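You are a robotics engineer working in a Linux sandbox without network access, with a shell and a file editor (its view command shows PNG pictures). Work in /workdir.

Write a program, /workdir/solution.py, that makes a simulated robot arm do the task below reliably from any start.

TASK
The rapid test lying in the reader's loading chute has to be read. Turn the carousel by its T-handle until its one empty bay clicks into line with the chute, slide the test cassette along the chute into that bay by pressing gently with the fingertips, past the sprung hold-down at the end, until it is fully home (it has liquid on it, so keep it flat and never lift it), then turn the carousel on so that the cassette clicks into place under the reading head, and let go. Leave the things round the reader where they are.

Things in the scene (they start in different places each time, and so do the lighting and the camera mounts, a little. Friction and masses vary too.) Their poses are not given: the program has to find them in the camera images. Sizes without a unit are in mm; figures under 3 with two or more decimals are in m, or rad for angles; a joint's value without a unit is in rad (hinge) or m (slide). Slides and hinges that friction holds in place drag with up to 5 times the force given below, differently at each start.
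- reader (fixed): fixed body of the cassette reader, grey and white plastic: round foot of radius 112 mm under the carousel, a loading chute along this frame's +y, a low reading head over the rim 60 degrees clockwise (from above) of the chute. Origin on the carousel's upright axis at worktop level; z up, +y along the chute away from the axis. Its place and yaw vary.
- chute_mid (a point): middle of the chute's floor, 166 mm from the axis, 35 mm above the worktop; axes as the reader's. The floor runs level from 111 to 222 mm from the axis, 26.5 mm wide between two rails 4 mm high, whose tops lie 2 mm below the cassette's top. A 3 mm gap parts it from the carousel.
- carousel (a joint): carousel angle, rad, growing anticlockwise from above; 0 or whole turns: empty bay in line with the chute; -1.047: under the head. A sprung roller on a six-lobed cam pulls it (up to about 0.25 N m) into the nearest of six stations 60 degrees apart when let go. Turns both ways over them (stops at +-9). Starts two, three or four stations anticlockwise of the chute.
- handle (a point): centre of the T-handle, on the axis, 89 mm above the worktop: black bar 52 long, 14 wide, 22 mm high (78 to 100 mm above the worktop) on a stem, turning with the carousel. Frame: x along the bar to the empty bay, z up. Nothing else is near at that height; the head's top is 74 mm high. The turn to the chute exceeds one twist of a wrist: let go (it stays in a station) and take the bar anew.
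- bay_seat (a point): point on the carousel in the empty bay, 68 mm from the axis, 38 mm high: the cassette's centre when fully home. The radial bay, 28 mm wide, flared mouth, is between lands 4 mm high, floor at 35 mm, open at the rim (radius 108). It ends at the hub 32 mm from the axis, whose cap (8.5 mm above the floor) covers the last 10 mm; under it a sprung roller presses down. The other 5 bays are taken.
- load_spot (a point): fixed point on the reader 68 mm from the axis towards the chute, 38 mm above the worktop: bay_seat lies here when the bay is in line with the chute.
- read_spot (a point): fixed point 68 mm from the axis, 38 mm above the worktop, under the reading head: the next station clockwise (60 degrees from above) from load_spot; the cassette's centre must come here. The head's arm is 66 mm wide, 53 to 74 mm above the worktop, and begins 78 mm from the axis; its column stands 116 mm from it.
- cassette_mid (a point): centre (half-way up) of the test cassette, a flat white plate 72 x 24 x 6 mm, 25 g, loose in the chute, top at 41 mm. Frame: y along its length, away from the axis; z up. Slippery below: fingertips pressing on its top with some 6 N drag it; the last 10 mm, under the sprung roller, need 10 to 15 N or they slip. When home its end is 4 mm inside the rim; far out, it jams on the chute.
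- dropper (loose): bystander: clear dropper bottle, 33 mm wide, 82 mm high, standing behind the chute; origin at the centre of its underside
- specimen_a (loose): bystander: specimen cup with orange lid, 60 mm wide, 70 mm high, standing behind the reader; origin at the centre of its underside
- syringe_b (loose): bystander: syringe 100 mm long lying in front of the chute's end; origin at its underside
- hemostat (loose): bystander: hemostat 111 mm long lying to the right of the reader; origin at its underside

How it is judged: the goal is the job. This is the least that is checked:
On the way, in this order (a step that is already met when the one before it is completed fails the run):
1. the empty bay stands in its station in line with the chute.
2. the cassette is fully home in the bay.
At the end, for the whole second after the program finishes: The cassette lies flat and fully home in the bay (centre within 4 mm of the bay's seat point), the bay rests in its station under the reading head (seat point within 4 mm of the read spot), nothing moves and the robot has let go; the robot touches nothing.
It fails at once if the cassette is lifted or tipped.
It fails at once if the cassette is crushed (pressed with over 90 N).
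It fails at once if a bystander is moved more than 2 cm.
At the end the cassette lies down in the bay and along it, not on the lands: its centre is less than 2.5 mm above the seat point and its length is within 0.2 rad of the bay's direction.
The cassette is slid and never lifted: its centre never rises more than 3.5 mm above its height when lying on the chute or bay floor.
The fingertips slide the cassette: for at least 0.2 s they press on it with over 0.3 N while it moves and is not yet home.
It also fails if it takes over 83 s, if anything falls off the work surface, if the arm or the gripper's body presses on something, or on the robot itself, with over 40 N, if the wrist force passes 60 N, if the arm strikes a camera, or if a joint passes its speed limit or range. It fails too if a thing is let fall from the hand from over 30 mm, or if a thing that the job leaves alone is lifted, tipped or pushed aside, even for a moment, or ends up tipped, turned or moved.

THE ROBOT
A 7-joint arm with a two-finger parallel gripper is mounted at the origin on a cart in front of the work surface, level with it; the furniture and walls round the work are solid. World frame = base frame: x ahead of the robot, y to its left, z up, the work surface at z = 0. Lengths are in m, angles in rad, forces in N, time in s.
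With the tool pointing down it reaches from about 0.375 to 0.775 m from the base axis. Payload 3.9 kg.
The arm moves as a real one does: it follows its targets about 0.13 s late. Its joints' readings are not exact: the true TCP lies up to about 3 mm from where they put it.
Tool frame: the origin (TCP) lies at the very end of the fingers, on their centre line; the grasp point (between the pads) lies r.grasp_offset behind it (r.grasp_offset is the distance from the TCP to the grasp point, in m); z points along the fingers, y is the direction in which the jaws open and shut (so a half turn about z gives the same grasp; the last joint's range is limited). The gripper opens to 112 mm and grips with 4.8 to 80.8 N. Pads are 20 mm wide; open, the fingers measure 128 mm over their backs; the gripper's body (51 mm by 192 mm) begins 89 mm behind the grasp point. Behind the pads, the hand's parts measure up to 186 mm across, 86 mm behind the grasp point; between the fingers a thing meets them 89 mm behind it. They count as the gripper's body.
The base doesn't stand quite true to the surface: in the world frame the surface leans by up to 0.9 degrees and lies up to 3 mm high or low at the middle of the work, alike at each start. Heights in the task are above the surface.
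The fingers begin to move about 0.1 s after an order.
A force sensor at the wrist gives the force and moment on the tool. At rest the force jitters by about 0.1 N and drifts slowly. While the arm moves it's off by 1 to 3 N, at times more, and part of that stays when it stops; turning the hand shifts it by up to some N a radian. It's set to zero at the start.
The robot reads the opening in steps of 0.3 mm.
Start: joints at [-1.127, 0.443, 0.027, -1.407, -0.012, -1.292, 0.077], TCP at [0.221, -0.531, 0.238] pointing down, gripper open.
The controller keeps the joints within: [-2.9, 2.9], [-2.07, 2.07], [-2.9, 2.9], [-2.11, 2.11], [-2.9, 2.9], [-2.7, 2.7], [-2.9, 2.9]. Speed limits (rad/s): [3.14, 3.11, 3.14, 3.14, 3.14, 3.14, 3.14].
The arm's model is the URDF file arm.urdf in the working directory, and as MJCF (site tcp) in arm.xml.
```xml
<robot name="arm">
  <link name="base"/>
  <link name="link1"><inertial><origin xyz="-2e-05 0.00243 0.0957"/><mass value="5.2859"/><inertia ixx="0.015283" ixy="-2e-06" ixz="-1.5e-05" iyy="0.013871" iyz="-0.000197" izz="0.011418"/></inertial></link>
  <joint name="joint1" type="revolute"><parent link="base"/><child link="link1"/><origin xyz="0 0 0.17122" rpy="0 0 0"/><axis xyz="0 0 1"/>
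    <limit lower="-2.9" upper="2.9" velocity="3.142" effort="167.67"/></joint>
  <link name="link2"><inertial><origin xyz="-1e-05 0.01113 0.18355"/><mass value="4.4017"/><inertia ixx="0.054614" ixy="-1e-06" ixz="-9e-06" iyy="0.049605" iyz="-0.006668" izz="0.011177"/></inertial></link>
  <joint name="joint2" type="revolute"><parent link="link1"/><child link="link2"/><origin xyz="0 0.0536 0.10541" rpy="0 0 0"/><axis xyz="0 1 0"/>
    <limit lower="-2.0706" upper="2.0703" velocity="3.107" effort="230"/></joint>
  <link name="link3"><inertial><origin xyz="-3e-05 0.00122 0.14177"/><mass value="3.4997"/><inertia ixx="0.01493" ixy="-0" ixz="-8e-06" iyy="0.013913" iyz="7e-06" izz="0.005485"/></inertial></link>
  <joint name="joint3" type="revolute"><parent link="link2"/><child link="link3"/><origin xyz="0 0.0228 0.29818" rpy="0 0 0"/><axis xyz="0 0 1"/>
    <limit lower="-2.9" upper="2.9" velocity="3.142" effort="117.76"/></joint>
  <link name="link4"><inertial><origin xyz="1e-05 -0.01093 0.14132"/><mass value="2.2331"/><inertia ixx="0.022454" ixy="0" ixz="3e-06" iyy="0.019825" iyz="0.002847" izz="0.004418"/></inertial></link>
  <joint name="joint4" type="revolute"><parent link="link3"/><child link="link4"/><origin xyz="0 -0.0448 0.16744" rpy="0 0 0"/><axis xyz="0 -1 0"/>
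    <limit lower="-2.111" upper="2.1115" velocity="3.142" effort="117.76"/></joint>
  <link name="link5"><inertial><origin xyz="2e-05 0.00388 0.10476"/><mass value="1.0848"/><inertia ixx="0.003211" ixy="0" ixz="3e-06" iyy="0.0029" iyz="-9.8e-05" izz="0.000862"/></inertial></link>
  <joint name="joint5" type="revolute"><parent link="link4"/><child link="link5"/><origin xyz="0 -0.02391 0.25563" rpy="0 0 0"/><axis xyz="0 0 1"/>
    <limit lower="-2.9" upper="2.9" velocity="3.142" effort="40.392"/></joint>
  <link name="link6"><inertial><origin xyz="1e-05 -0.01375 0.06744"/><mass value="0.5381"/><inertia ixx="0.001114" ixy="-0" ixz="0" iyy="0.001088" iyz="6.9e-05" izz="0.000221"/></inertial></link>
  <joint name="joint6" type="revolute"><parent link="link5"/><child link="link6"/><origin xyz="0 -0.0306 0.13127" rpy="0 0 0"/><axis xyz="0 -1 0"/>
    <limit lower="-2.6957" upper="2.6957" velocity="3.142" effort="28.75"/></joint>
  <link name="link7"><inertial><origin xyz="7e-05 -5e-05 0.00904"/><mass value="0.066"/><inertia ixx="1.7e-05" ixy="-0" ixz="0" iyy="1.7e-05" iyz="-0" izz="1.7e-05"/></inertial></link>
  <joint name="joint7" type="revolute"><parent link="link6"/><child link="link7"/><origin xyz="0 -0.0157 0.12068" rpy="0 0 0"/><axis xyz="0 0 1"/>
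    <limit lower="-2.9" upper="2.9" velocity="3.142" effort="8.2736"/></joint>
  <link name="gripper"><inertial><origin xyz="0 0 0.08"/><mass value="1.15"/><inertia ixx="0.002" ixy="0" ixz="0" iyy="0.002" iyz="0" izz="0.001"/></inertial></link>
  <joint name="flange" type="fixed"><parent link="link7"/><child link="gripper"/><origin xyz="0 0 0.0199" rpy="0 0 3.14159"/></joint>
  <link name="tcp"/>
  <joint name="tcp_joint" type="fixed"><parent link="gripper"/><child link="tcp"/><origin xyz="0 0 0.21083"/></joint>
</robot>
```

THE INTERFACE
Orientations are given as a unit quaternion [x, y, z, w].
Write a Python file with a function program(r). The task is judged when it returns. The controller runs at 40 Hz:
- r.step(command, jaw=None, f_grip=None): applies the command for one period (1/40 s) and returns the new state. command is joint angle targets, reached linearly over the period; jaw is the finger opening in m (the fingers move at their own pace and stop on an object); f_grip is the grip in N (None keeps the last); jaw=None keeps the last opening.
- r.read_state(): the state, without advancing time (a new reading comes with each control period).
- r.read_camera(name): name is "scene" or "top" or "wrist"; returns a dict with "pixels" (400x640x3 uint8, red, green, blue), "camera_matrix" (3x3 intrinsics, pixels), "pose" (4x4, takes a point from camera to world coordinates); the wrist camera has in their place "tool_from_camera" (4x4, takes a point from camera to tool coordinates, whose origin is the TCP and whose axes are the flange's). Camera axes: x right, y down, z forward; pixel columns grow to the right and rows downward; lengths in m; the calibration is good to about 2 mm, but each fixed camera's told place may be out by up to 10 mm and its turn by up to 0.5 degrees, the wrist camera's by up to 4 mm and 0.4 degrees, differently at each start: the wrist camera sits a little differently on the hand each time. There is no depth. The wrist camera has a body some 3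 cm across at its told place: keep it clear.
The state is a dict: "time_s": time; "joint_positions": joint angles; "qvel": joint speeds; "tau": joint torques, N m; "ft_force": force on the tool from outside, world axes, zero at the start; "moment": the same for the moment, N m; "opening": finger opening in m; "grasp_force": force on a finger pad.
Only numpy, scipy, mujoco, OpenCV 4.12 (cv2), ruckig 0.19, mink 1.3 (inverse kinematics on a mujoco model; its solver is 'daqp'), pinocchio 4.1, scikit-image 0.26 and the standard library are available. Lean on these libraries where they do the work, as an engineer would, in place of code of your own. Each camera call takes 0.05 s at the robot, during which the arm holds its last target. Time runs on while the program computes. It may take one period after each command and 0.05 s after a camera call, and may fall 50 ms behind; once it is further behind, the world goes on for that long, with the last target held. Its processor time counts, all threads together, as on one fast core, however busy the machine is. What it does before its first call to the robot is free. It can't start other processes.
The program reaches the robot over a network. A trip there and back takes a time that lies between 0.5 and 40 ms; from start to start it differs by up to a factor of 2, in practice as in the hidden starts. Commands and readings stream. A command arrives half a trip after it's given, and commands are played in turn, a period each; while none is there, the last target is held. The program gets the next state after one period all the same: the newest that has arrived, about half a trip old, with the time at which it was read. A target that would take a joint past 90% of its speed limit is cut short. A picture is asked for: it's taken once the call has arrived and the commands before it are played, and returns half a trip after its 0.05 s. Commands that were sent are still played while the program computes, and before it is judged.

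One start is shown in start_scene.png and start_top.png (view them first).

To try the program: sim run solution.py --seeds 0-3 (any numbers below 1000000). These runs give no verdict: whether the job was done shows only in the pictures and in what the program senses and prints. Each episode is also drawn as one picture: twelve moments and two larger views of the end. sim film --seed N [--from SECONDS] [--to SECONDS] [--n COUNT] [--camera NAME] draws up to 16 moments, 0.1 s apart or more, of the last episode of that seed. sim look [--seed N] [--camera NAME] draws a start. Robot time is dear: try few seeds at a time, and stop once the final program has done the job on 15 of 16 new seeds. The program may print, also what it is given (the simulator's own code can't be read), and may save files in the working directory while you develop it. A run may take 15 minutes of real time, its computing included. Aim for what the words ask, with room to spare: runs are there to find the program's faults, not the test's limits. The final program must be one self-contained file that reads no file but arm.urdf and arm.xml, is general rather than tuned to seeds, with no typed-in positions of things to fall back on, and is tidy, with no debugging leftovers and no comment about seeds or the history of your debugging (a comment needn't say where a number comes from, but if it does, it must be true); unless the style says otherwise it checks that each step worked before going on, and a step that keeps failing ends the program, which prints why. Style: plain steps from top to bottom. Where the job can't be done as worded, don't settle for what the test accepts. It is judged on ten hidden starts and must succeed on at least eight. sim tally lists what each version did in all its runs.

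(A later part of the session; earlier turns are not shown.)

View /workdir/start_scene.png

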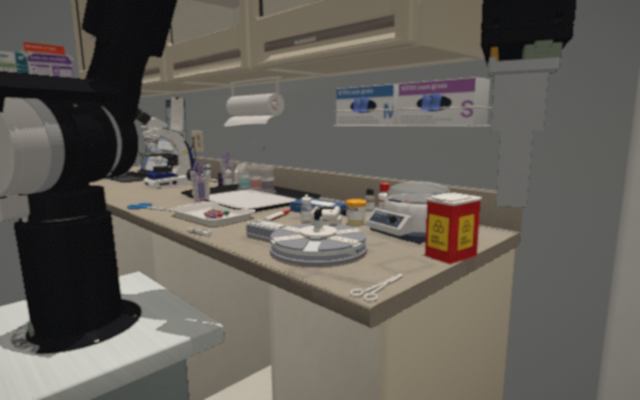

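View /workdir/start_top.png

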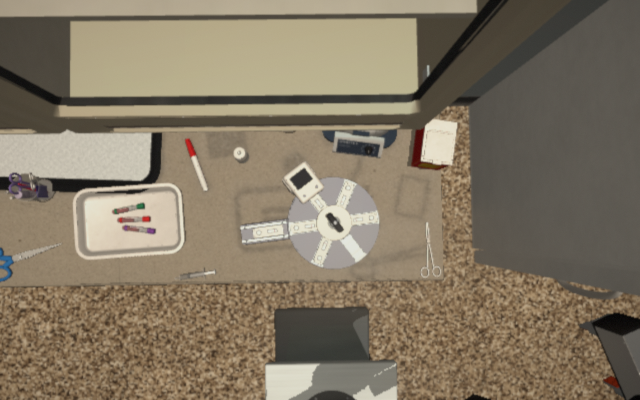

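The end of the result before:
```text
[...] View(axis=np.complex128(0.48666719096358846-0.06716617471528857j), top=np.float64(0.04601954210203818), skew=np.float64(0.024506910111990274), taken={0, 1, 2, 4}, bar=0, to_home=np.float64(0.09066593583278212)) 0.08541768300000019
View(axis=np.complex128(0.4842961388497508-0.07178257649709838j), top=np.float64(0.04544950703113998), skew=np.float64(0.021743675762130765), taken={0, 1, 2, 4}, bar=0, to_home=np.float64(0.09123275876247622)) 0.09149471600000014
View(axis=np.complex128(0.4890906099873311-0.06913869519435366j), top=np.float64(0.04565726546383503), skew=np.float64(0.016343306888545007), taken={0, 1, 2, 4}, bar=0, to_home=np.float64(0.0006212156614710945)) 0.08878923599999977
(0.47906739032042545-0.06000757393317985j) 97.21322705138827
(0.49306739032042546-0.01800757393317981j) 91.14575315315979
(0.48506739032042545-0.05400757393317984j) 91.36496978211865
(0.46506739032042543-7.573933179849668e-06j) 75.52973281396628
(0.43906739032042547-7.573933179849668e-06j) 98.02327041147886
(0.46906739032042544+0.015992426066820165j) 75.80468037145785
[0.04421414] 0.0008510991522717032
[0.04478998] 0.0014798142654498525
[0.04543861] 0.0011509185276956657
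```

```bash
cd /workdir; cat solution.py wrap.py > dev.py; sim run dev.py --seeds 1
cat > plot.py <<'E'
import sys,pickle,numpy as np,mujoco,cv2
log,sh=pickle.load(open(sys.argv[1],'rb'))
m=mujoco.MjModel.from_xml_path('arm.xml');d=mujoco.MjData(m)
def fk(q):
    d.qpos[:]=q;mujoco.mj_kinematics(m,d);R=d.site_xmat[0];return np.r_[d.site_xpos[0]*1000,np.degrees(np.arctan2(R[3],R[0]))]
t0,t1,n=float(sys.argv[2]),float(sys.argv[3]),int(sys.argv[4])
np.set_printoptions(precision=1,suppress=True,linewidth=200)
for q,s in log[::n]:
    if t0<=s['time_s']<=t1: print(f"{s['time_s']:.2f}",fk(q),fk(s['joint_positions']),'F',s['ft_force'],f"Mz {s['moment'][2]:.2f} o {s['opening']*1000:.1f} g {s['grasp_force']:.0f}")
E
```

```text
seed 1: ran (67.67 s, 0.78 s of it while the program computed)
  peaks (forces smoothed over 0.04 s; joint_speed as a share of its limit): {'wrist_N': 25.99, 'joint_speed': 0.53}
  printed:
    Reader(axis=np.complex128(0.47906739032042545-0.06000757393317985j), chute=np.float64(1.696690888535544), rise=0.0)
        (489.4-70.2j) 45.3 0.95 {0, 1, 2, 4} 0 0.1
        (485.3-67.7j) 46.7 1.1 {0, 1, 2, 4} 0 90.8
    Reader(axis=np.complex128(0.4866680791927899-0.07010571273084654j), chute=np.float64(1.7145107111559106), rise=np.float64(0.005013632266339586))
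        (485-67.9j) 46.5 0.01 {0, 1, 2, 4} 0 90.8
    empty bay at station 3, +0.0 degrees
        (484.7-67.8j) 45.5 0.06 {1, 2, 3, 4} 0 91.4
    empty bay at station 0, +0.1 degrees
        (485.5-67.8j) 46.4 0.02 {0, 1, 2, 3, 4} 0 15.3
    cassette slid from 91.4 to 15.3 mm from home
        (485.4-67.7j) 46.5 -0.07 {0, 1, 2, 3, 4} 0 4.5
    cassette slid from 15.3 to 4.5 mm from home
        (485.4-67.7j) 46.5 -0.07 {0, 1, 2, 3, 4} 0 -0.3
    cassette slid from 4.5 to -0.3 mm from home
        (484.9-67.6j) 46.1 0.16 {0, 1, 2, 3, 4} 2 -0.4
    loaded bay at station 5, +0.2 degrees
    done: the cassette is under the reading head
    d/run_479_-60.pkl
seed 1 drawn, picture: /workdir/pics/film_3_1.png
1 run
```

```bash
cd /workdir; python3 plot.py d/run_479_-60.pkl 8 50 8
```

View /workdir/pics/film_3_1.png

```text
8.13 [484.6 -70.4 122.1   8.2] [475.2 -73.9 130.5   8. ] F [ 1.4  2.9 -0.1] Mz 0.07 o 41.3 g 0
8.33 [486.7 -70.1 120.    8.2] [485.  -71.  119.3   8.2] F [ 0.8  2.7 -0.3] Mz 0.06 o 44.9 g 0
8.53 [486.7 -70.1 120.    4.7] [486.2 -70.3 119.3   7.2] F [ 0.4  2.9 -0. ] Mz 0.06 o 44.9 g 0
8.73 [486.7 -70.1 120.   -7.7] [486.3 -70.2 119.3  -0. ] F [ 1.4  2.1 -0.5] Mz 0.05 o 44.9 g 0
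8.93 [486.7 -70.1 120.  -25.7] [486.3 -70.1 119.3 -15.2] F [-0.2  2.2 -1.2] Mz 0.03 o 44.9 g 0
9.13 [486.7 -70.1 120.  -44. ] [486.3 -70.1 119.3 -33.3] F [0.3 1.4 0.6] Mz 0.01 o 44.9 g 0
9.33 [486.7 -70.1 120.  -62.3] [486.3 -70.1 119.3 -51.6] F [0.2 0.1 0.3] Mz 0.02 o 44.9 g 0
9.53 [486.7 -70.1 120.  -76.4] [486.3 -70.1 119.3 -68.7] F [-0.7  0.3 -0.2] Mz -0.01 o 44.9 g 0
9.73 [486.7 -70.1 120.  -81.6] [486.3 -70.1 119.3 -79. ] F [-0.  -0.3  0.3] Mz -0.00 o 44.9 g 0
9.93 [486.7 -70.1 119.3 -81.8] [486.3 -70.1 119.3 -81.6] F [-0.5 -0.1 -0.1] Mz -0.01 o 44.9 g 0
10.13 [486.7 -70.1 109.3 -81.8] [490.  -70.4 118.4 -81.8] F [ 0.4 -0.4  1.1] Mz 0.00 o 44.9 g 0
10.33 [486.7 -70.1  97.3 -81.8] [488.5 -70.3 105.7 -81.8] F [ 0.2 -0.8 -0.1] Mz -0.00 o 44.9 g 0
10.53 [486.7 -70.1  88.3 -81.8] [487.1 -70.2  92.8 -81.8] F [-0.4 -0.6 -0.6] Mz -0.03 o 44.9 g 0
10.73 [486.7 -70.1  88.  -81.8] [486.6 -70.2  88.  -81.8] F [-0.5 -0.3 -0.1] Mz -0.00 o 44.9 g 0
10.93 [486.7 -70.1  88.  -81.8] [486.7 -70.2  87.9 -81.8] F [-0.4 -0.3  0.1] Mz -0.00 o 44.9 g 0
11.13 [486.7 -70.1  88.  -81.8] [486.6 -70.1  87.9 -81.8] F [-0.3 -0.2  0.2] Mz -0.01 o 42.4 g 0
11.33 [486.7 -70.1  88.  -81.8] [486.6 -70.1  87.9 -81.8] F [-0.3 -0.2  0.1] Mz 0.00 o 19.1 g 0
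11.53 [486.7 -70.1  88.  -81.8] [487.2 -70.1  87.9 -81.8] F [ 0.1 -0.2  1.8] Mz -0.08 o 13.9 g 15
11.73 [486.7 -70.1  88.  -81.8] [487.2 -70.1  87.9 -81.8] F [-0.3 -0.1  2.4] Mz -0.11 o 13.9 g 50
11.93 [486.7 -70.1  88.  -81.8] [487.2 -70.1  87.9 -81.8] F [-0.2 -0.1  2.5] Mz -0.12 o 13.9 g 50
12.13 [486.7 -70.1  88.  -80.9] [487.2 -70.1  87.9 -81.8] F [-0.4 -0.1  2.4] Mz -0.09 o 13.9 g 50
12.33 [486.7 -70.1  88.  -73.6] [487.1 -70.1  87.9 -78.4] F [ 1.1 -0.7  1.6] Mz -0.44 o 13.9 g 50
12.53 [486.7 -70.1  88.  -63.3] [487.1 -70.1  87.9 -69.4] F [ 0.5 -0.7  2.2] Mz -0.36 o 13.9 g 50
12.73 [486.7 -70.1  88.  -53. ] [487.  -70.1  87.9 -59.2] F [ 0.9 -1.6  2.2] Mz -0.30 o 13.9 g 50
12.93 [486.7 -70.1  88.  -42.7] [487.  -70.1  87.9 -48.9] F [ 1.6 -1.2  2.7] Mz -0.18 o 13.9 g 50
13.13 [486.7 -70.1  88.  -32.4] [487.  -70.2  87.9 -38.5] F [ 1.6 -1.4  2.1] Mz -0.09 o 13.9 g 50
13.33 [486.7 -70.1  88.  -22.1] [486.9 -70.2  87.9 -28.2] F [ 1.6 -3.2  1.1] Mz 0.02 o 13.9 g 50
13.53 [486.7 -70.1  88.  -11.8] [486.9 -70.2  87.9 -18. ] F [ 0.1 -4.   1. ] Mz -0.36 o 13.9 g 50
13.73 [486.7 -70.1  88.   -1.4] [486.9 -70.3  87.9  -7.6] F [ 0.6 -5.   1. ] Mz -0.32 o 13.9 g 50
13.93 [486.7 -70.2  88.    8.9] [486.9 -70.3  87.9   2.7] F [ 0.6 -6.   0.6] Mz -0.23 o 13.9 g 50
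14.13 [486.7 -70.2  88.   19.2] [486.9 -70.4  87.9  13. ] F [ 1.4 -7.4 -0.2] Mz -0.15 o 13.9 g 50
14.33 [486.7 -70.3  88.   29.5] [486.9 -70.4  87.9  23.4] F [ 1.3 -8.6 -0.8] Mz -0.06 o 13.9 g 50
14.53 [486.7 -70.4  88.   39.8] [487.  -70.5  87.9  33.7] F [ 2.2 -9.1 -2.9] Mz 0.02 o 13.9 g 50
14.73 [486.8 -70.5  88.   50.1] [487.  -70.5  87.9  43.9] F [  2.5 -10.3  -3.4] Mz -0.35 o 13.9 g 50
14.93 [486.8 -70.6  88.   60.4] [487.  -70.5  87.9  54.3] F [  3.8 -11.4  -5. ] Mz -0.29 o 13.9 g 50
15.13 [486.9 -70.8  88.   70.8] [487.1 -70.5  87.9  64.6] F [  4.8 -12.1  -6.2] Mz -0.21 o 13.9 g 50
15.33 [487.  -70.9  88.   81.1] [487.1 -70.5  87.9  75. ] F [  6.2 -12.6  -7.9] Mz -0.14 o 13.9 g 50
15.53 [487.1 -71.1  88.   91.3] [487.2 -70.5  87.9  85.3] F [  6.9 -12.1  -9.6] Mz -0.03 o 13.9 g 50
15.73 [487.2 -71.3  88.   97.8] [487.2 -70.5  87.9  94.6] F [  7.9 -12.2 -11.5] Mz 0.05 o 13.9 g 50
15.93 [487.3 -71.5  88.   98.2] [487.2 -70.5  87.9  97.9] F [  8.2 -12.6 -11.4] Mz -0.10 o 13.9 g 50
16.13 [487.4 -71.7  88.   98.2] [487.2 -70.5  87.9  98.2] F [  7.9 -12.8 -11.5] Mz -0.24 o 13.9 g 50
16.33 [487.5 -71.8  88.   98.2] [487.2 -70.5  87.9  98.3] F [  8.  -12.7 -11.3] Mz -0.23 o 13.9 g 50
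16.53 [487.5 -71.8  88.   98.2] [486.5 -69.9  87.8  98.4] F [-2.3  5.5 -0.2] Mz 0.05 o 27.4 g 0
16.73 [487.5 -71.8  88.   98.2] [486.2 -69.9  87.8  98.4] F [-2.4  4.1  0.2] Mz 0.06 o 44.3 g 0
16.93 [487.5 -71.8  88.1  98.2] [486.6 -71.   87.6  98.3] F [-2.   4.   0.2] Mz 0.05 o 44.9 g 0
17.13 [487.5 -71.8  97.4  98.2] [486.3 -71.6  88.5  98.2] F [-2.4  4.4 -0.1] Mz 0.04 o 44.9 g 0
17.33 [487.5 -71.8 115.8  98.2] [486.1 -71.7 102.3  98.2] F [-2.5  3.1 -1.5] Mz 0.06 o 44.9 g 0
17.53 [487.5 -71.8 120.   98.2] [487.8 -71.8 118.6  98.2] F [-1.8  4.5  0.4] Mz 0.05 o 44.9 g 0
17.73 [487.1 -71.8 120.4  97. ] [487.3 -71.8 119.9  98.2] F [-2.1  4.4 -0.1] Mz 0.06 o 39.9 g 0
17.93 [484.  -72.1 123.4  88. ] [487.1 -71.7 121.6  93.8] F [-1.6  5.1 -0.3] Mz 0.05 o 16.1 g 0
18.13 [478.3 -72.6 129.   71.2] [485.6 -72.3 127.2  81.3] F [-1.3  5.1 -0.1] Mz 0.07 o 0.6 g 0
18.33 [472.1 -73.1 135.1  52.9] [479.5 -72.8 133.3  63.6] F [ 1.1  4.6 -0.3] Mz 0.05 o 0.6 g 0
18.53 [465.9 -73.6 141.2  34.5] [473.3 -73.4 139.4  45.3] F [-1.3  3.6  1.7] Mz 0.05 o 0.6 g 0
18.73 [460.3 -74.1 146.8  17.9] [467.2 -73.9 145.5  27.3] F [-0.4  2.3  0.9] Mz 0.04 o 0.6 g 0
18.93 [457.4 -74.4 149.6   9.3] [462.6 -74.3 150.2  13.9] F [1.  2.5 0.5] Mz 0.06 o 0.6 g 0
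19.13 [457.  -74.4 150.    8.2] [460.6 -74.5 151.8   8.9] F [ 0.8  2.2 -0.1] Mz 0.04 o 0.6 g 0
19.33 [457.  -74.4 150.    8.2] [458.2 -74.4 150.6   8.3] F [0.9 2.6 0. ] Mz 0.05 o 0.6 g 0
19.58 [457.  -74.4 150.    8.2] [457.2 -74.3 150.1   8.2] F [ 0.9  2.6 -0. ] Mz 0.04 o 0.6 g 0
19.78 [457.1 -69.2 149.1   8.2] [456.8 -74.3 149.8   8.1] F [1.3 2.1 0.3] Mz 0.05 o 0.6 g 0
19.98 [458.  -42.2 144.3   8.2] [455.5 -62.5 147.4   7.8] F [-0.8  1.7  0.1] Mz 0.06 o 0.6 g 0
20.18 [459.6   4.8 136.1   8.2] [458.1 -25.3 143.2   7.9] F [0.6 2.9 1.1] Mz 0.05 o 0.6 g 0
20.38 [461.2  53.7 127.5   8.2] [460.7  23.9 137.2   8. ] F [1.8 1.7 0.6] Mz 0.05 o 0.6 g 0
20.58 [462.2  86.7 121.7   8.2] [458.5  67.5 127.5   8.1] F [-0.2  1.8 -0.5] Mz 0.05 o 0.6 g 0
20.78 [462.6  96.4 120.    8.2] [460.3  91.4 122.7   8.2] F [0.9 3.1 0.4] Mz 0.05 o 0.6 g 0
20.98 [462.6  96.5 118.7   8.2] [461.7  95.8 120.5   8.2] F [0.9 2.8 0.1] Mz 0.04 o 0.6 g 0
21.18 [462.6  96.5 102.    8.2] [465.9  97.2 115.3   8.2] F [ 0.9  3.2 -0.2] Mz 0.02 o 0.6 g 0
21.38 [462.6  96.5  78.    8.2] [464.   96.6  92.4   8.2] F [ 0.7  2.  -0.2] Mz 0.04 o 0.6 g 0
21.58 [462.6  96.5  58.1   8.2] [462.8  96.4  68.1   8.2] F [ 0.1  2.4 -0.3] Mz 0.05 o 0.6 g 0
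21.78 [462.6  96.5  55.    8.2] [462.1  96.7  55.3   8.3] F [ 1.   2.9 -0.3] Mz 0.06 o 0.6 g 0
21.98 [462.6  96.5  55.    8.2] [462.6  96.8  54.8   8.3] F [0.7 2.9 0.1] Mz 0.04 o 0.6 g 0
22.18 [462.6  96.5  55.    8.2] [462.5  96.8  54.8   8.3] F [0.8 2.9 0.2] Mz 0.05 o 0.6 g 0
22.38 [462.6  96.5  54.3   8.2] [462.5  96.8  54.7   8.3] F [0.6 2.6 0.2] Mz 0.04 o 0.6 g 0
22.58 [462.6  96.5  53.5   8.2] [462.9  96.9  54.6   8.3] F [0.9 2.9 0.3] Mz 0.03 o 0.6 g 0
22.78 [462.6  96.5  52.7   8.2] [462.7  96.8  53.4   8.3] F [0.9 2.9 0.3] Mz 0.05 o 0.6 g 0
22.98 [462.6  96.5  51.9   8.2] [462.6  96.8  52.4   8.3] F [1.  2.9 0.5] Mz 0.05 o 0.6 g 0
23.18 [462.6  96.5  51.1   8.2] [462.6  96.8  51.5   8.3] F [0.9 2.9 0.2] Mz 0.05 o 0.6 g 0
23.38 [462.6  96.5  50.3   8.2] [462.6  96.8  50.7   8.3] F [0.8 2.9 0.3] Mz 0.05 o 0.6 g 0
23.58 [462.6  96.5  49.5   8.2] [462.6  96.8  49.9   8.3] F [0.6 3.  0.2] Mz 0.05 o 0.6 g 0
23.78 [462.6  96.5  48.7   8.2] [462.6  96.8  49.1   8.3] F [1.  2.8 0.2] Mz 0.04 o 0.6 g 0
23.98 [462.6  96.5  47.9   8.2] [462.6  96.8  48.3   8.3] F [1.  3.2 0.2] Mz 0.05 o 0.6 g 0
24.18 [462.6  96.5  47.1   8.2] [462.5  97.1  47.5   8.3] F [0.7 2.8 0.4] Mz 0.06 o 0.6 g 0
24.38 [462.6  96.5  46.3   8.2] [462.5  97.1  46.7   8.3] F [ 0.7  2.8 -0. ] Mz 0.06 o 0.6 g 0
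24.58 [462.6  96.5  45.7   8.2] [462.6  97.   46.2   8.3] F [-0.2  4.2  6.2] Mz 0.06 o 0.6 g 3
24.78 [462.6  96.5  45.7   8.2] [462.7  96.9  46.2   8.3] F [-0.4  4.4  7. ] Mz 0.04 o 0.6 g 3
24.98 [462.6  96.5  45.7   8.2] [462.7  96.9  46.2   8.3] F [-0.5  4.3  7. ] Mz 0.05 o 0.6 g 3
25.18 [462.6  96.5  45.7   8.2] [462.7  96.9  46.2   8.3] F [-0.5  4.3  7.1] Mz 0.04 o 0.6 g 3
25.38 [462.6  96.5  45.7   8.2] [462.7  96.9  46.2   8.3] F [-0.4  4.2  7.1] Mz 0.08 o 0.6 g 3
25.58 [462.6  96.4  45.7   8.2] [462.7  96.9  46.2   8.3] F [-0.5  4.3  7.1] Mz 0.04 o 0.6 g 3
25.78 [463.   93.2  45.7   8.2] [462.7  96.9  46.2   8.3] F [-0.6  4.4  7. ] Mz 0.06 o 0.6 g 3
25.98 [463.6  89.6  45.7   8.2] [463.4  95.6  46.2   8.6] F [0.2 4.5 5.9] Mz 0.05 o 0.6 g 3
26.18 [464.1  86.   45.7   8.2] [464.1  92.2  46.1   8.6] F [0.5 5.3 9.4] Mz 0.05 o 0.6 g 5
26.38 [464.6  82.4  45.8   8.2] [464.7  88.7  46.1   8.6] F [-0.1  5.8 11.1] Mz 0.05 o 0.6 g 6
26.58 [465.1  78.8  45.9   8.2] [465.3  85.2  46.1   8.6] F [-0.4  6.4 12.5] Mz 0.03 o 0.6 g 6
26.78 [465.6  75.2  46.1   8.2] [465.8  81.6  46.    8.6] F [-1.3  6.7 14.4] Mz 0.02 o 0.6 g 7
26.98 [466.2  71.6  46.3   8.2] [466.3  78.1  46.    8.6] F [-2.5  7.7 16.3] Mz 0.01 o 0.6 g 8
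27.18 [466.7  68.   46.6   8.2] [466.7  74.6  46.    8.6] F [-3.8  7.8 17.3] Mz 0.02 o 0.6 g 9
27.38 [467.2  64.4  47.    8.2] [467.2  71.   46.    8.6] F [-4.5  8.4 17.9] Mz 0.03 o 0.6 g 9
27.58 [467.7  60.8  47.3   8.2] [467.7  67.4  45.9   8.6] F [-5.1  8.2 16.9] Mz 0.04 o 0.6 g 8
27.78 [468.2  57.2  47.5   8.2] [468.2  63.7  45.9   8.6] F [-4.1  7.2 14.5] Mz 0.04 o 0.6 g 7
27.98 [468.8  53.6  47.7   8.2] [468.7  60.   45.9   8.6] F [-3.2  6.4 12.2] Mz 0.03 o 0.6 g 6
28.18 [469.3  50.   47.8   8.2] [469.1  56.3  45.9   8.6] F [-2.5  5.9 10.1] Mz 0.04 o 0.6 g 5
28.38 [469.8  46.4  47.9   8.2] [469.6  52.5  45.9   8.6] F [-0.7  4.4  7.5] Mz 0.05 o 0.6 g 4
28.58 [470.3  42.8  47.9   8.2] [470.1  48.8  45.9   8.6] F [0.8 3.9 5.3] Mz 0.04 o 0.6 g 3
28.78 [470.8  39.2  47.8   8.2] [469.9  44.1  45.9   8.5] F [1.5 4.  4.1] Mz 0.04 o 0.6 g 2
28.98 [471.4  35.6  47.7   8.2] [469.5  38.2  45.9   8.3] F [0.7 3.4 2. ] Mz 0.05 o 0.6 g 1
29.18 [471.9  32.   47.5   8.2] [469.5  33.8  45.9   8.2] F [0.1 3.2 0.3] Mz 0.04 o 0.6 g 0
29.38 [472.4  28.4  47.3   8.2] [471.3  30.2  46.5   8.2] F [0.7 3.1 0.2] Mz 0.06 o 0.6 g 0
29.58 [472.9  24.8  47.1   8.2] [472.4  26.7  46.9   8.2] F [ 1.4  2.7 -0.1] Mz 0.05 o 0.6 g 0
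29.78 [473.3  21.9  46.9   8.2] [473.2  23.2  47.1   8.2] F [ 0.4  2.9 -0. ] Mz 0.04 o 0.6 g 0
29.98 [473.5  21.1  46.6   8.2] [473.5  21.7  47.2   8.2] F [ 0.9  2.9 -0.1] Mz 0.04 o 0.6 g 0
30.18 [473.7  19.5  46.4   8.2] [473.7  20.4  47.3   8.3] F [ 0.5  3.1 -0.1] Mz 0.05 o 0.6 g 0
30.38 [473.9  17.9  46.    8.2] [473.9  18.8  47.3   8.2] F [0.9 3.2 0.2] Mz 0.05 o 0.6 g 0
30.58 [474.2  16.3  45.6   8.2] [474.1  17.1  47.4   8.2] F [1.1 2.9 0.3] Mz 0.06 o 0.6 g 0
30.78 [474.4  14.7  45.2   8.2] [473.7  15.5  46.3   8.2] F [0.3 2.7 0.4] Mz 0.06 o 0.6 g 0
30.98 [474.6  13.1  44.9   8.2] [474.4  14.   45.5   8.3] F [0.5 3.5 4.5] Mz 0.05 o 0.6 g 2
31.18 [474.9  11.5  44.7   8.2] [475.3  12.6  45.5   8.3] F [0.5 4.7 7.4] Mz 0.04 o 0.6 g 4
31.38 [475.1   9.9  44.5   8.2] [475.7  11.   45.4   8.3] F [0.3 4.7 8.8] Mz 0.04 o 0.6 g 4
31.58 [475.3   8.3  44.4   8.2] [476.1   9.5  45.4   8.3] F [0.5 5.  9.2] Mz 0.05 o 0.6 g 5
31.78 [475.6   6.7  44.3   8.2] [476.5   7.9  45.4   8.3] F [ 0.5  5.3 10.2] Mz 0.04 o 0.6 g 5
31.98 [475.8   5.1  44.2   8.2] [476.8   6.3  45.4   8.3] F [ 0.4  5.6 10.6] Mz 0.06 o 0.6 g 5
32.18 [476.    3.5  44.1   8.2] [477.1   4.7  45.4   8.3] F [ 0.3  5.5 11.1] Mz 0.07 o 0.6 g 6
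32.38 [476.1   3.1  44.1   8.2] [477.4   3.5  45.3   8.3] F [ 0.5  5.6 11.6] Mz 0.06 o 0.6 g 6
32.58 [476.1   3.1  44.1   8.2] [477.4   3.4  45.3   8.3] F [ 0.3  5.7 12.2] Mz 0.05 o 0.6 g 6
32.78 [476.1   3.1  46.6   8.2] [477.5   3.4  45.4   8.3] F [-0.5  5.  10.5] Mz 0.06 o 0.6 g 5
32.98 [476.1   3.1  50.6   8.2] [476.7   3.3  45.6   8.3] F [0.5 3.  0.7] Mz 0.05 o 0.6 g 0
33.18 [476.1   3.1  54.6   8.2] [475.5   3.2  49.7   8.3] F [0.9 2.7 0.5] Mz 0.06 o 0.6 g 0
33.38 [476.1   3.1  56.1   8.2] [476.2   2.8  55.1   8.2] F [ 0.5  2.5 -0.1] Mz 0.06 o 0.6 g 0
33.58 [476.1   3.1  65.8   8.2] [475.7   2.8  57.9   8.2] F [ 0.1  3.2 -0.4] Mz 0.03 o 0.6 g 0
33.78 [476.1   3.1  94.2   8.2] [475.6   2.9  76.6   8.2] F [ 1.   3.  -0.6] Mz 0.07 o 0.6 g 0
33.98 [476.1   3.1 116.7   8.2] [476.6   3.1 105.9   8.2] F [0.9 1.9 0.1] Mz 0.04 o 0.6 g 0
34.18 [476.1   3.1 120.    8.2] [476.6   3.1 119.6   8.2] F [0.5 2.6 0.2] Mz 0.03 o 0.6 g 0
34.38 [474.3  -4.2 122.8   8.2] [475.5   2.2 120.2   8.3] F [ 0.5  2.9 -0.5] Mz 0.06 o 0.6 g 0
34.58 [467.3 -32.6 133.8   8.2] [473.2 -14.  127.3   8.4] F [0.6 2.8 0.5] Mz 0.03 o 0.6 g 0
34.78 [459.6 -63.6 145.8   8.2] [465.9 -46.8 140.6   8.2] F [-0.2  1.6  0.4] Mz 0.05 o 0.6 g 0
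34.98 [457.  -74.3 149.9   8.2] [458.1 -70.4 148.6   8.1] F [0.4 1.6 0.9] Mz 0.06 o 0.6 g 0
35.18 [457.  -74.4 150.    8.2] [456.3 -74.3 149.6   8.2] F [0.8 2.9 0.1] Mz 0.05 o 0.6 g 0
35.38 [457.  -74.4 150.    8.2] [456.2 -74.3 149.6   8.2] F [0.7 2.9 0.2] Mz 0.06 o 0.6 g 0
35.63 [457.1 -73.7 149.8   8.2] [456.9 -74.3 150.    8.2] F [0.8 2.8 0.1] Mz 0.04 o 0.6 g 0
35.83 [459.7 -58.7 145.1   8.2] [457.3 -71.8 150.    7.9] F [ 0.7  2.3 -0.1] Mz 0.06 o 0.6 g 0
36.03 [465.8 -22.9 133.8   8.2] [464.9 -46.3 145.5   8. ] F [-0.3  2.8 -0.7] Mz 0.05 o 0.6 g 0
36.23 [471.5  10.2 123.5   8.2] [471.1  -8.4 133.5   8.2] F [ 1.2  2.8 -0.1] Mz 0.04 o 0.6 g 0
36.43 [473.4  21.1 120.1   8.2] [473.5  16.5 124.    8.3] F [ 1.1  2.6 -0.3] Mz 0.03 o 0.6 g 0
36.63 [473.4  21.3 118.7   8.2] [473.8  21.1 120.8   8.2] F [0.5 2.8 0.2] Mz 0.05 o 0.6 g 0
36.83 [473.4  21.3 102.    8.2] [474.8  21.3 114.3   8.2] F [ 0.   1.8 -0.1] Mz 0.05 o 0.6 g 0
37.03 [473.4  21.3  78.    8.2] [473.7  21.1  91.8   8.2] F [-0.2  2.3  0.6] Mz 0.05 o 0.6 g 0
37.23 [473.4  21.3  58.1   8.2] [473.2  21.1  67.9   8.2] F [ 0.4  2.1 -0.1] Mz 0.05 o 0.6 g 0
37.43 [473.4  21.3  55.    8.2] [472.8  21.5  55.3   8.2] F [1.  3.1 0.4] Mz 0.05 o 0.6 g 0
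37.63 [473.4  21.3  55.    8.2] [473.4  21.6  54.8   8.2] F [0.9 2.8 0.3] Mz 0.04 o 0.6 g 0
37.83 [473.4  21.3  55.    8.2] [473.5  21.6  54.8   8.2] F [0.8 2.7 0.3] Mz 0.04 o 0.6 g 0
38.03 [473.4  21.3  54.3   8.2] [473.5  21.6  54.8   8.2] F [0.9 2.7 0.4] Mz 0.05 o 0.6 g 0
38.23 [473.4  21.3  53.5   8.2] [473.6  21.4  54.5   8.3] F [1.2 2.7 0. ] Mz 0.04 o 0.6 g 0
38.43 [473.4  21.3  52.7   8.2] [473.5  21.4  53.4   8.3] F [0.8 2.9 0.4] Mz 0.05 o 0.6 g 0
38.63 [473.4  21.3  51.9   8.2] [473.5  21.4  52.4   8.3] F [1.  2.9 0.1] Mz 0.05 o 0.6 g 0
38.83 [473.4  21.3  51.1   8.2] [473.5  21.4  51.6   8.3] F [0.9 2.8 0.4] Mz 0.05 o 0.6 g 0
39.03 [473.4  21.3  50.3   8.2] [473.5  21.4  50.8   8.3] F [0.7 3.1 0.3] Mz 0.06 o 0.6 g 0
39.23 [473.4  21.3  49.5   8.2] [473.5  21.4  50.    8.3] F [0.7 3.1 0.3] Mz 0.06 o 0.6 g 0
39.43 [473.4  21.3  48.7   8.2] [473.5  21.4  49.2   8.3] F [0.8 2.9 0.3] Mz 0.06 o 0.6 g 0
39.63 [473.4  21.3  47.9   8.2] [473.5  21.4  48.4   8.3] F [1.  2.7 0.3] Mz 0.07 o 0.6 g 0
39.83 [473.4  21.3  47.1   8.2] [473.5  21.4  47.6   8.3] F [0.6 3.  0.2] Mz 0.05 o 0.6 g 0
40.03 [473.4  21.3  46.3   8.2] [473.5  21.4  46.8   8.3] F [1.  2.6 0.1] Mz 0.04 o 0.6 g 0
40.23 [473.4  21.3  45.5   8.2] [473.5  21.4  46.    8.3] F [0.7 3.2 0.5] Mz 0.05 o 0.6 g 0
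40.43 [473.4  21.3  45.1   8.2] [473.5  21.4  45.6   8.3] F [-0.6  3.2  7.3] Mz 0.05 o 0.6 g 4
40.63 [473.4  21.3  45.    8.2] [473.5  21.4  45.6   8.3] F [-0.9  3.2  7.7] Mz 0.07 o 0.6 g 4
40.83 [473.4  21.3  45.    8.2] [473.5  21.4  45.6   8.3] F [-1.   3.3  7.9] Mz 0.06 o 0.6 g 4
41.03 [473.4  21.3  45.    8.2] [473.5  21.4  45.6   8.3] F [-0.9  3.1  8.2] Mz 0.06 o 0.6 g 4
41.23 [473.4  21.3  45.    8.2] [473.5  21.4  45.6   8.3] F [-1.   3.3  8.3] Mz 0.07 o 0.6 g 4
41.43 [473.5  20.8  45.    8.2] [473.5  21.4  45.6   8.3] F [-1.1  3.4  8.4] Mz 0.05 o 0.6 g 4
41.63 [473.7  19.2  44.9   8.2] [473.5  21.4  45.6   8.3] F [-1.1  3.4 10.3] Mz 0.06 o 0.6 g 5
41.83 [474.   17.6  44.8   8.2] [473.9  20.8  45.5   8.4] F [ 0.1  5.4 11.7] Mz 0.04 o 0.6 g 6
42.03 [474.2  16.   44.7   8.2] [474.2  19.4  45.5   8.4] F [ 0.8  6.2 13.3] Mz 0.06 o 0.6 g 7
42.23 [474.4  14.4  44.7   8.2] [474.3  17.8  45.4   8.4] F [ 0.8  6.2 13.8] Mz 0.05 o 0.6 g 7
42.43 [474.7  12.8  44.6   8.2] [474.3  16.2  45.2   8.4] F [ 0.5  6.8 15.1] Mz 0.06 o 0.6 g 7
42.63 [474.9  11.2  44.6   8.2] [474.3  14.9  45.2   8.4] F [ 0.4  8.5 15.2] Mz 0.04 o 0.6 g 7
42.83 [475.1   9.6  44.6   8.2] [474.4  13.2  45.2   8.4] F [ 0.5  8.5 14.4] Mz 0.04 o 0.6 g 7
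43.03 [475.4   8.   44.6   8.2] [474.4  11.6  45.2   8.4] F [ 0.7  8.1 14.5] Mz 0.04 o 0.6 g 7
43.23 [475.6   6.4  44.7   8.2] [474.5  10.2  45.1   8.4] F [ 0.4  9.9 21.3] Mz 0.08 o 0.6 g 11
43.43 [475.8   4.8  44.9   8.2] [474.7   8.4  45.2   8.4] F [ 0.3  8.1 16.7] Mz 0.05 o 0.6 g 8
43.63 [476.1   3.3  44.9   8.2] [474.8   6.9  45.1   8.4] F [-1.1 10.5 20.7] Mz 0.06 o 0.6 g 10
43.83 [476.1   3.1  45.    8.2] [475.2   5.9  45.2   8.4] F [-0.2  9.1 18.4] Mz 0.06 o 0.6 g 9
44.03 [476.1   3.1  45.1   8.2] [475.2   5.8  45.2   8.4] F [-0.3  8.8 18. ] Mz 0.07 o 0.6 g 9
44.23 [476.1   3.1  48.2   8.2] [475.2   5.8  45.2   8.4] F [ 0.1  7.4 13.5] Mz 0.05 o 0.6 g 7
44.43 [476.1   3.1  52.2   8.2] [472.8   4.8  45.6   8.4] F [0.6 2.9 0.1] Mz 0.06 o 0.6 g 0
44.63 [476.1   3.1  55.9   8.2] [474.2   3.5  50.8   8.3] F [1.1 3.1 0.6] Mz 0.04 o 0.6 g 0
44.83 [476.1   3.1  57.3   8.2] [475.7   3.1  55.4   8.2] F [ 1.   2.6 -0. ] Mz 0.04 o 0.6 g 0
45.03 [476.1   3.1  75.1   8.2] [475.3   2.9  62.1   8.2] F [ 1.2  2.7 -1.6] Mz 0.05 o 0.6 g 0
45.23 [476.1   3.1 104.9   8.2] [476.    3.   87.9   8.2] F [ 0.   2.2 -0.6] Mz 0.04 o 0.6 g 0
45.43 [476.1   3.1 119.4   8.2] [476.8   3.  113.8   8.2] F [-0.   2.3  1.6] Mz 0.05 o 0.6 g 0
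45.63 [475.9   2.5 120.3   8.2] [476.2   3.  120.    8.2] F [0.9 2.6 0. ] Mz 0.05 o 0.6 g 0
45.83 [472.2 -12.6 126.1   8.2] [475.   -1.7 121.6   8.3] F [ 0.7  3.4 -0.3] Mz 0.04 o 0.6 g 0
46.03 [464.1 -45.6 138.9   8.2] [471.1 -25.9 132.3   8.3] F [1.6 3.4 0.6] Mz 0.06 o 0.6 g 0
46.23 [458.  -70.2 148.4   8.2] [462.4 -58.4 144.6   8.2] F [0.9 2.9 0.8] Mz 0.03 o 0.6 g 0
46.43 [457.  -74.4 150.    8.2] [456.8 -73.7 149.4   8.1] F [ 0.1  2.8 -0. ] Mz 0.05 o 0.6 g 0
46.63 [457.  -74.4 150.    8.2] [456.2 -74.6 149.6   8.2] F [0.7 2.7 0. ] Mz 0.05 o 0.6 g 0
46.83 [457.  -74.4 150.    8.2] [456.5 -74.6 149.8   8.2] F [ 1.   2.7 -0.1] Mz 0.06 o 0.6 g 0
47.09 [457.7 -70.8 148.7   8.2] [456.9 -74.6 150.    8.2] F [0.9 2.7 0.2] Mz 0.05 o 0.6 g 0
47.29 [462.8 -47.  140.3   8.2] [460.2 -65.5 149.7   7.9] F [-0.1  1.5  2.1] Mz 0.04 o 0.6 g 0
47.49 [470.3 -11.4 127.8   8.2] [468.9 -33.3 139.5   8.1] F [1.6 2.1 0.5] Mz 0.06 o 0.6 g 0
47.69 [474.6   8.7 120.7   8.2] [474.3  -1.6 127.5   8.3] F [ 0.3  3.7 -0.1] Mz 0.05 o 0.6 g 0
47.89 [475.   10.6 119.9   8.2] [475.3   9.9 121.3   8.3] F [0.8 3.3 0.3] Mz 0.04 o 0.6 g 0
48.09 [475.   10.6 110.3   8.2] [476.4  10.4 118.9   8.2] F [1.5 1.8 1.2] Mz 0.06 o 0.6 g 0
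48.29 [475.   10.6  87.    8.2] [475.6  10.5 101.1   8.2] F [0.7 2.5 0.5] Mz 0.07 o 0.6 g 0
48.49 [475.   10.6  63.9   8.2] [474.9  10.4  76.5   8.2] F [-0.2  2.8  0.7] Mz 0.05 o 0.6 g 0
48.69 [475.   10.6  55.1   8.2] [474.3  10.4  57.7   8.2] F [ 0.9  2.6 -1.1] Mz 0.04 o 0.6 g 0
48.89 [475.   10.6  55.    8.2] [474.9  10.8  54.8   8.2] F [0.9 2.6 0.5] Mz 0.05 o 0.6 g 0
49.09 [475.   10.6  55.    8.2] [475.   10.9  54.8   8.2] F [0.8 2.6 0.6] Mz 0.05 o 0.6 g 0
49.29 [475.   10.6  54.6   8.2] [475.   10.9  54.8   8.2] F [0.9 2.6 0.5] Mz 0.04 o 0.6 g 0
49.49 [475.   10.6  53.8   8.2] [475.   10.9  54.6   8.2] F [0.8 2.6 0.3] Mz 0.04 o 0.6 g 0
49.69 [475.   10.6  53.    8.2] [475.2  10.9  54.    8.2] F [0.9 2.3 0.2] Mz 0.05 o 0.6 g 0
49.89 [475.   10.6  52.2   8.2] [475.   10.9  52.7   8.2] F [0.9 2.6 0.4] Mz 0.06 o 0.6 g 0
```

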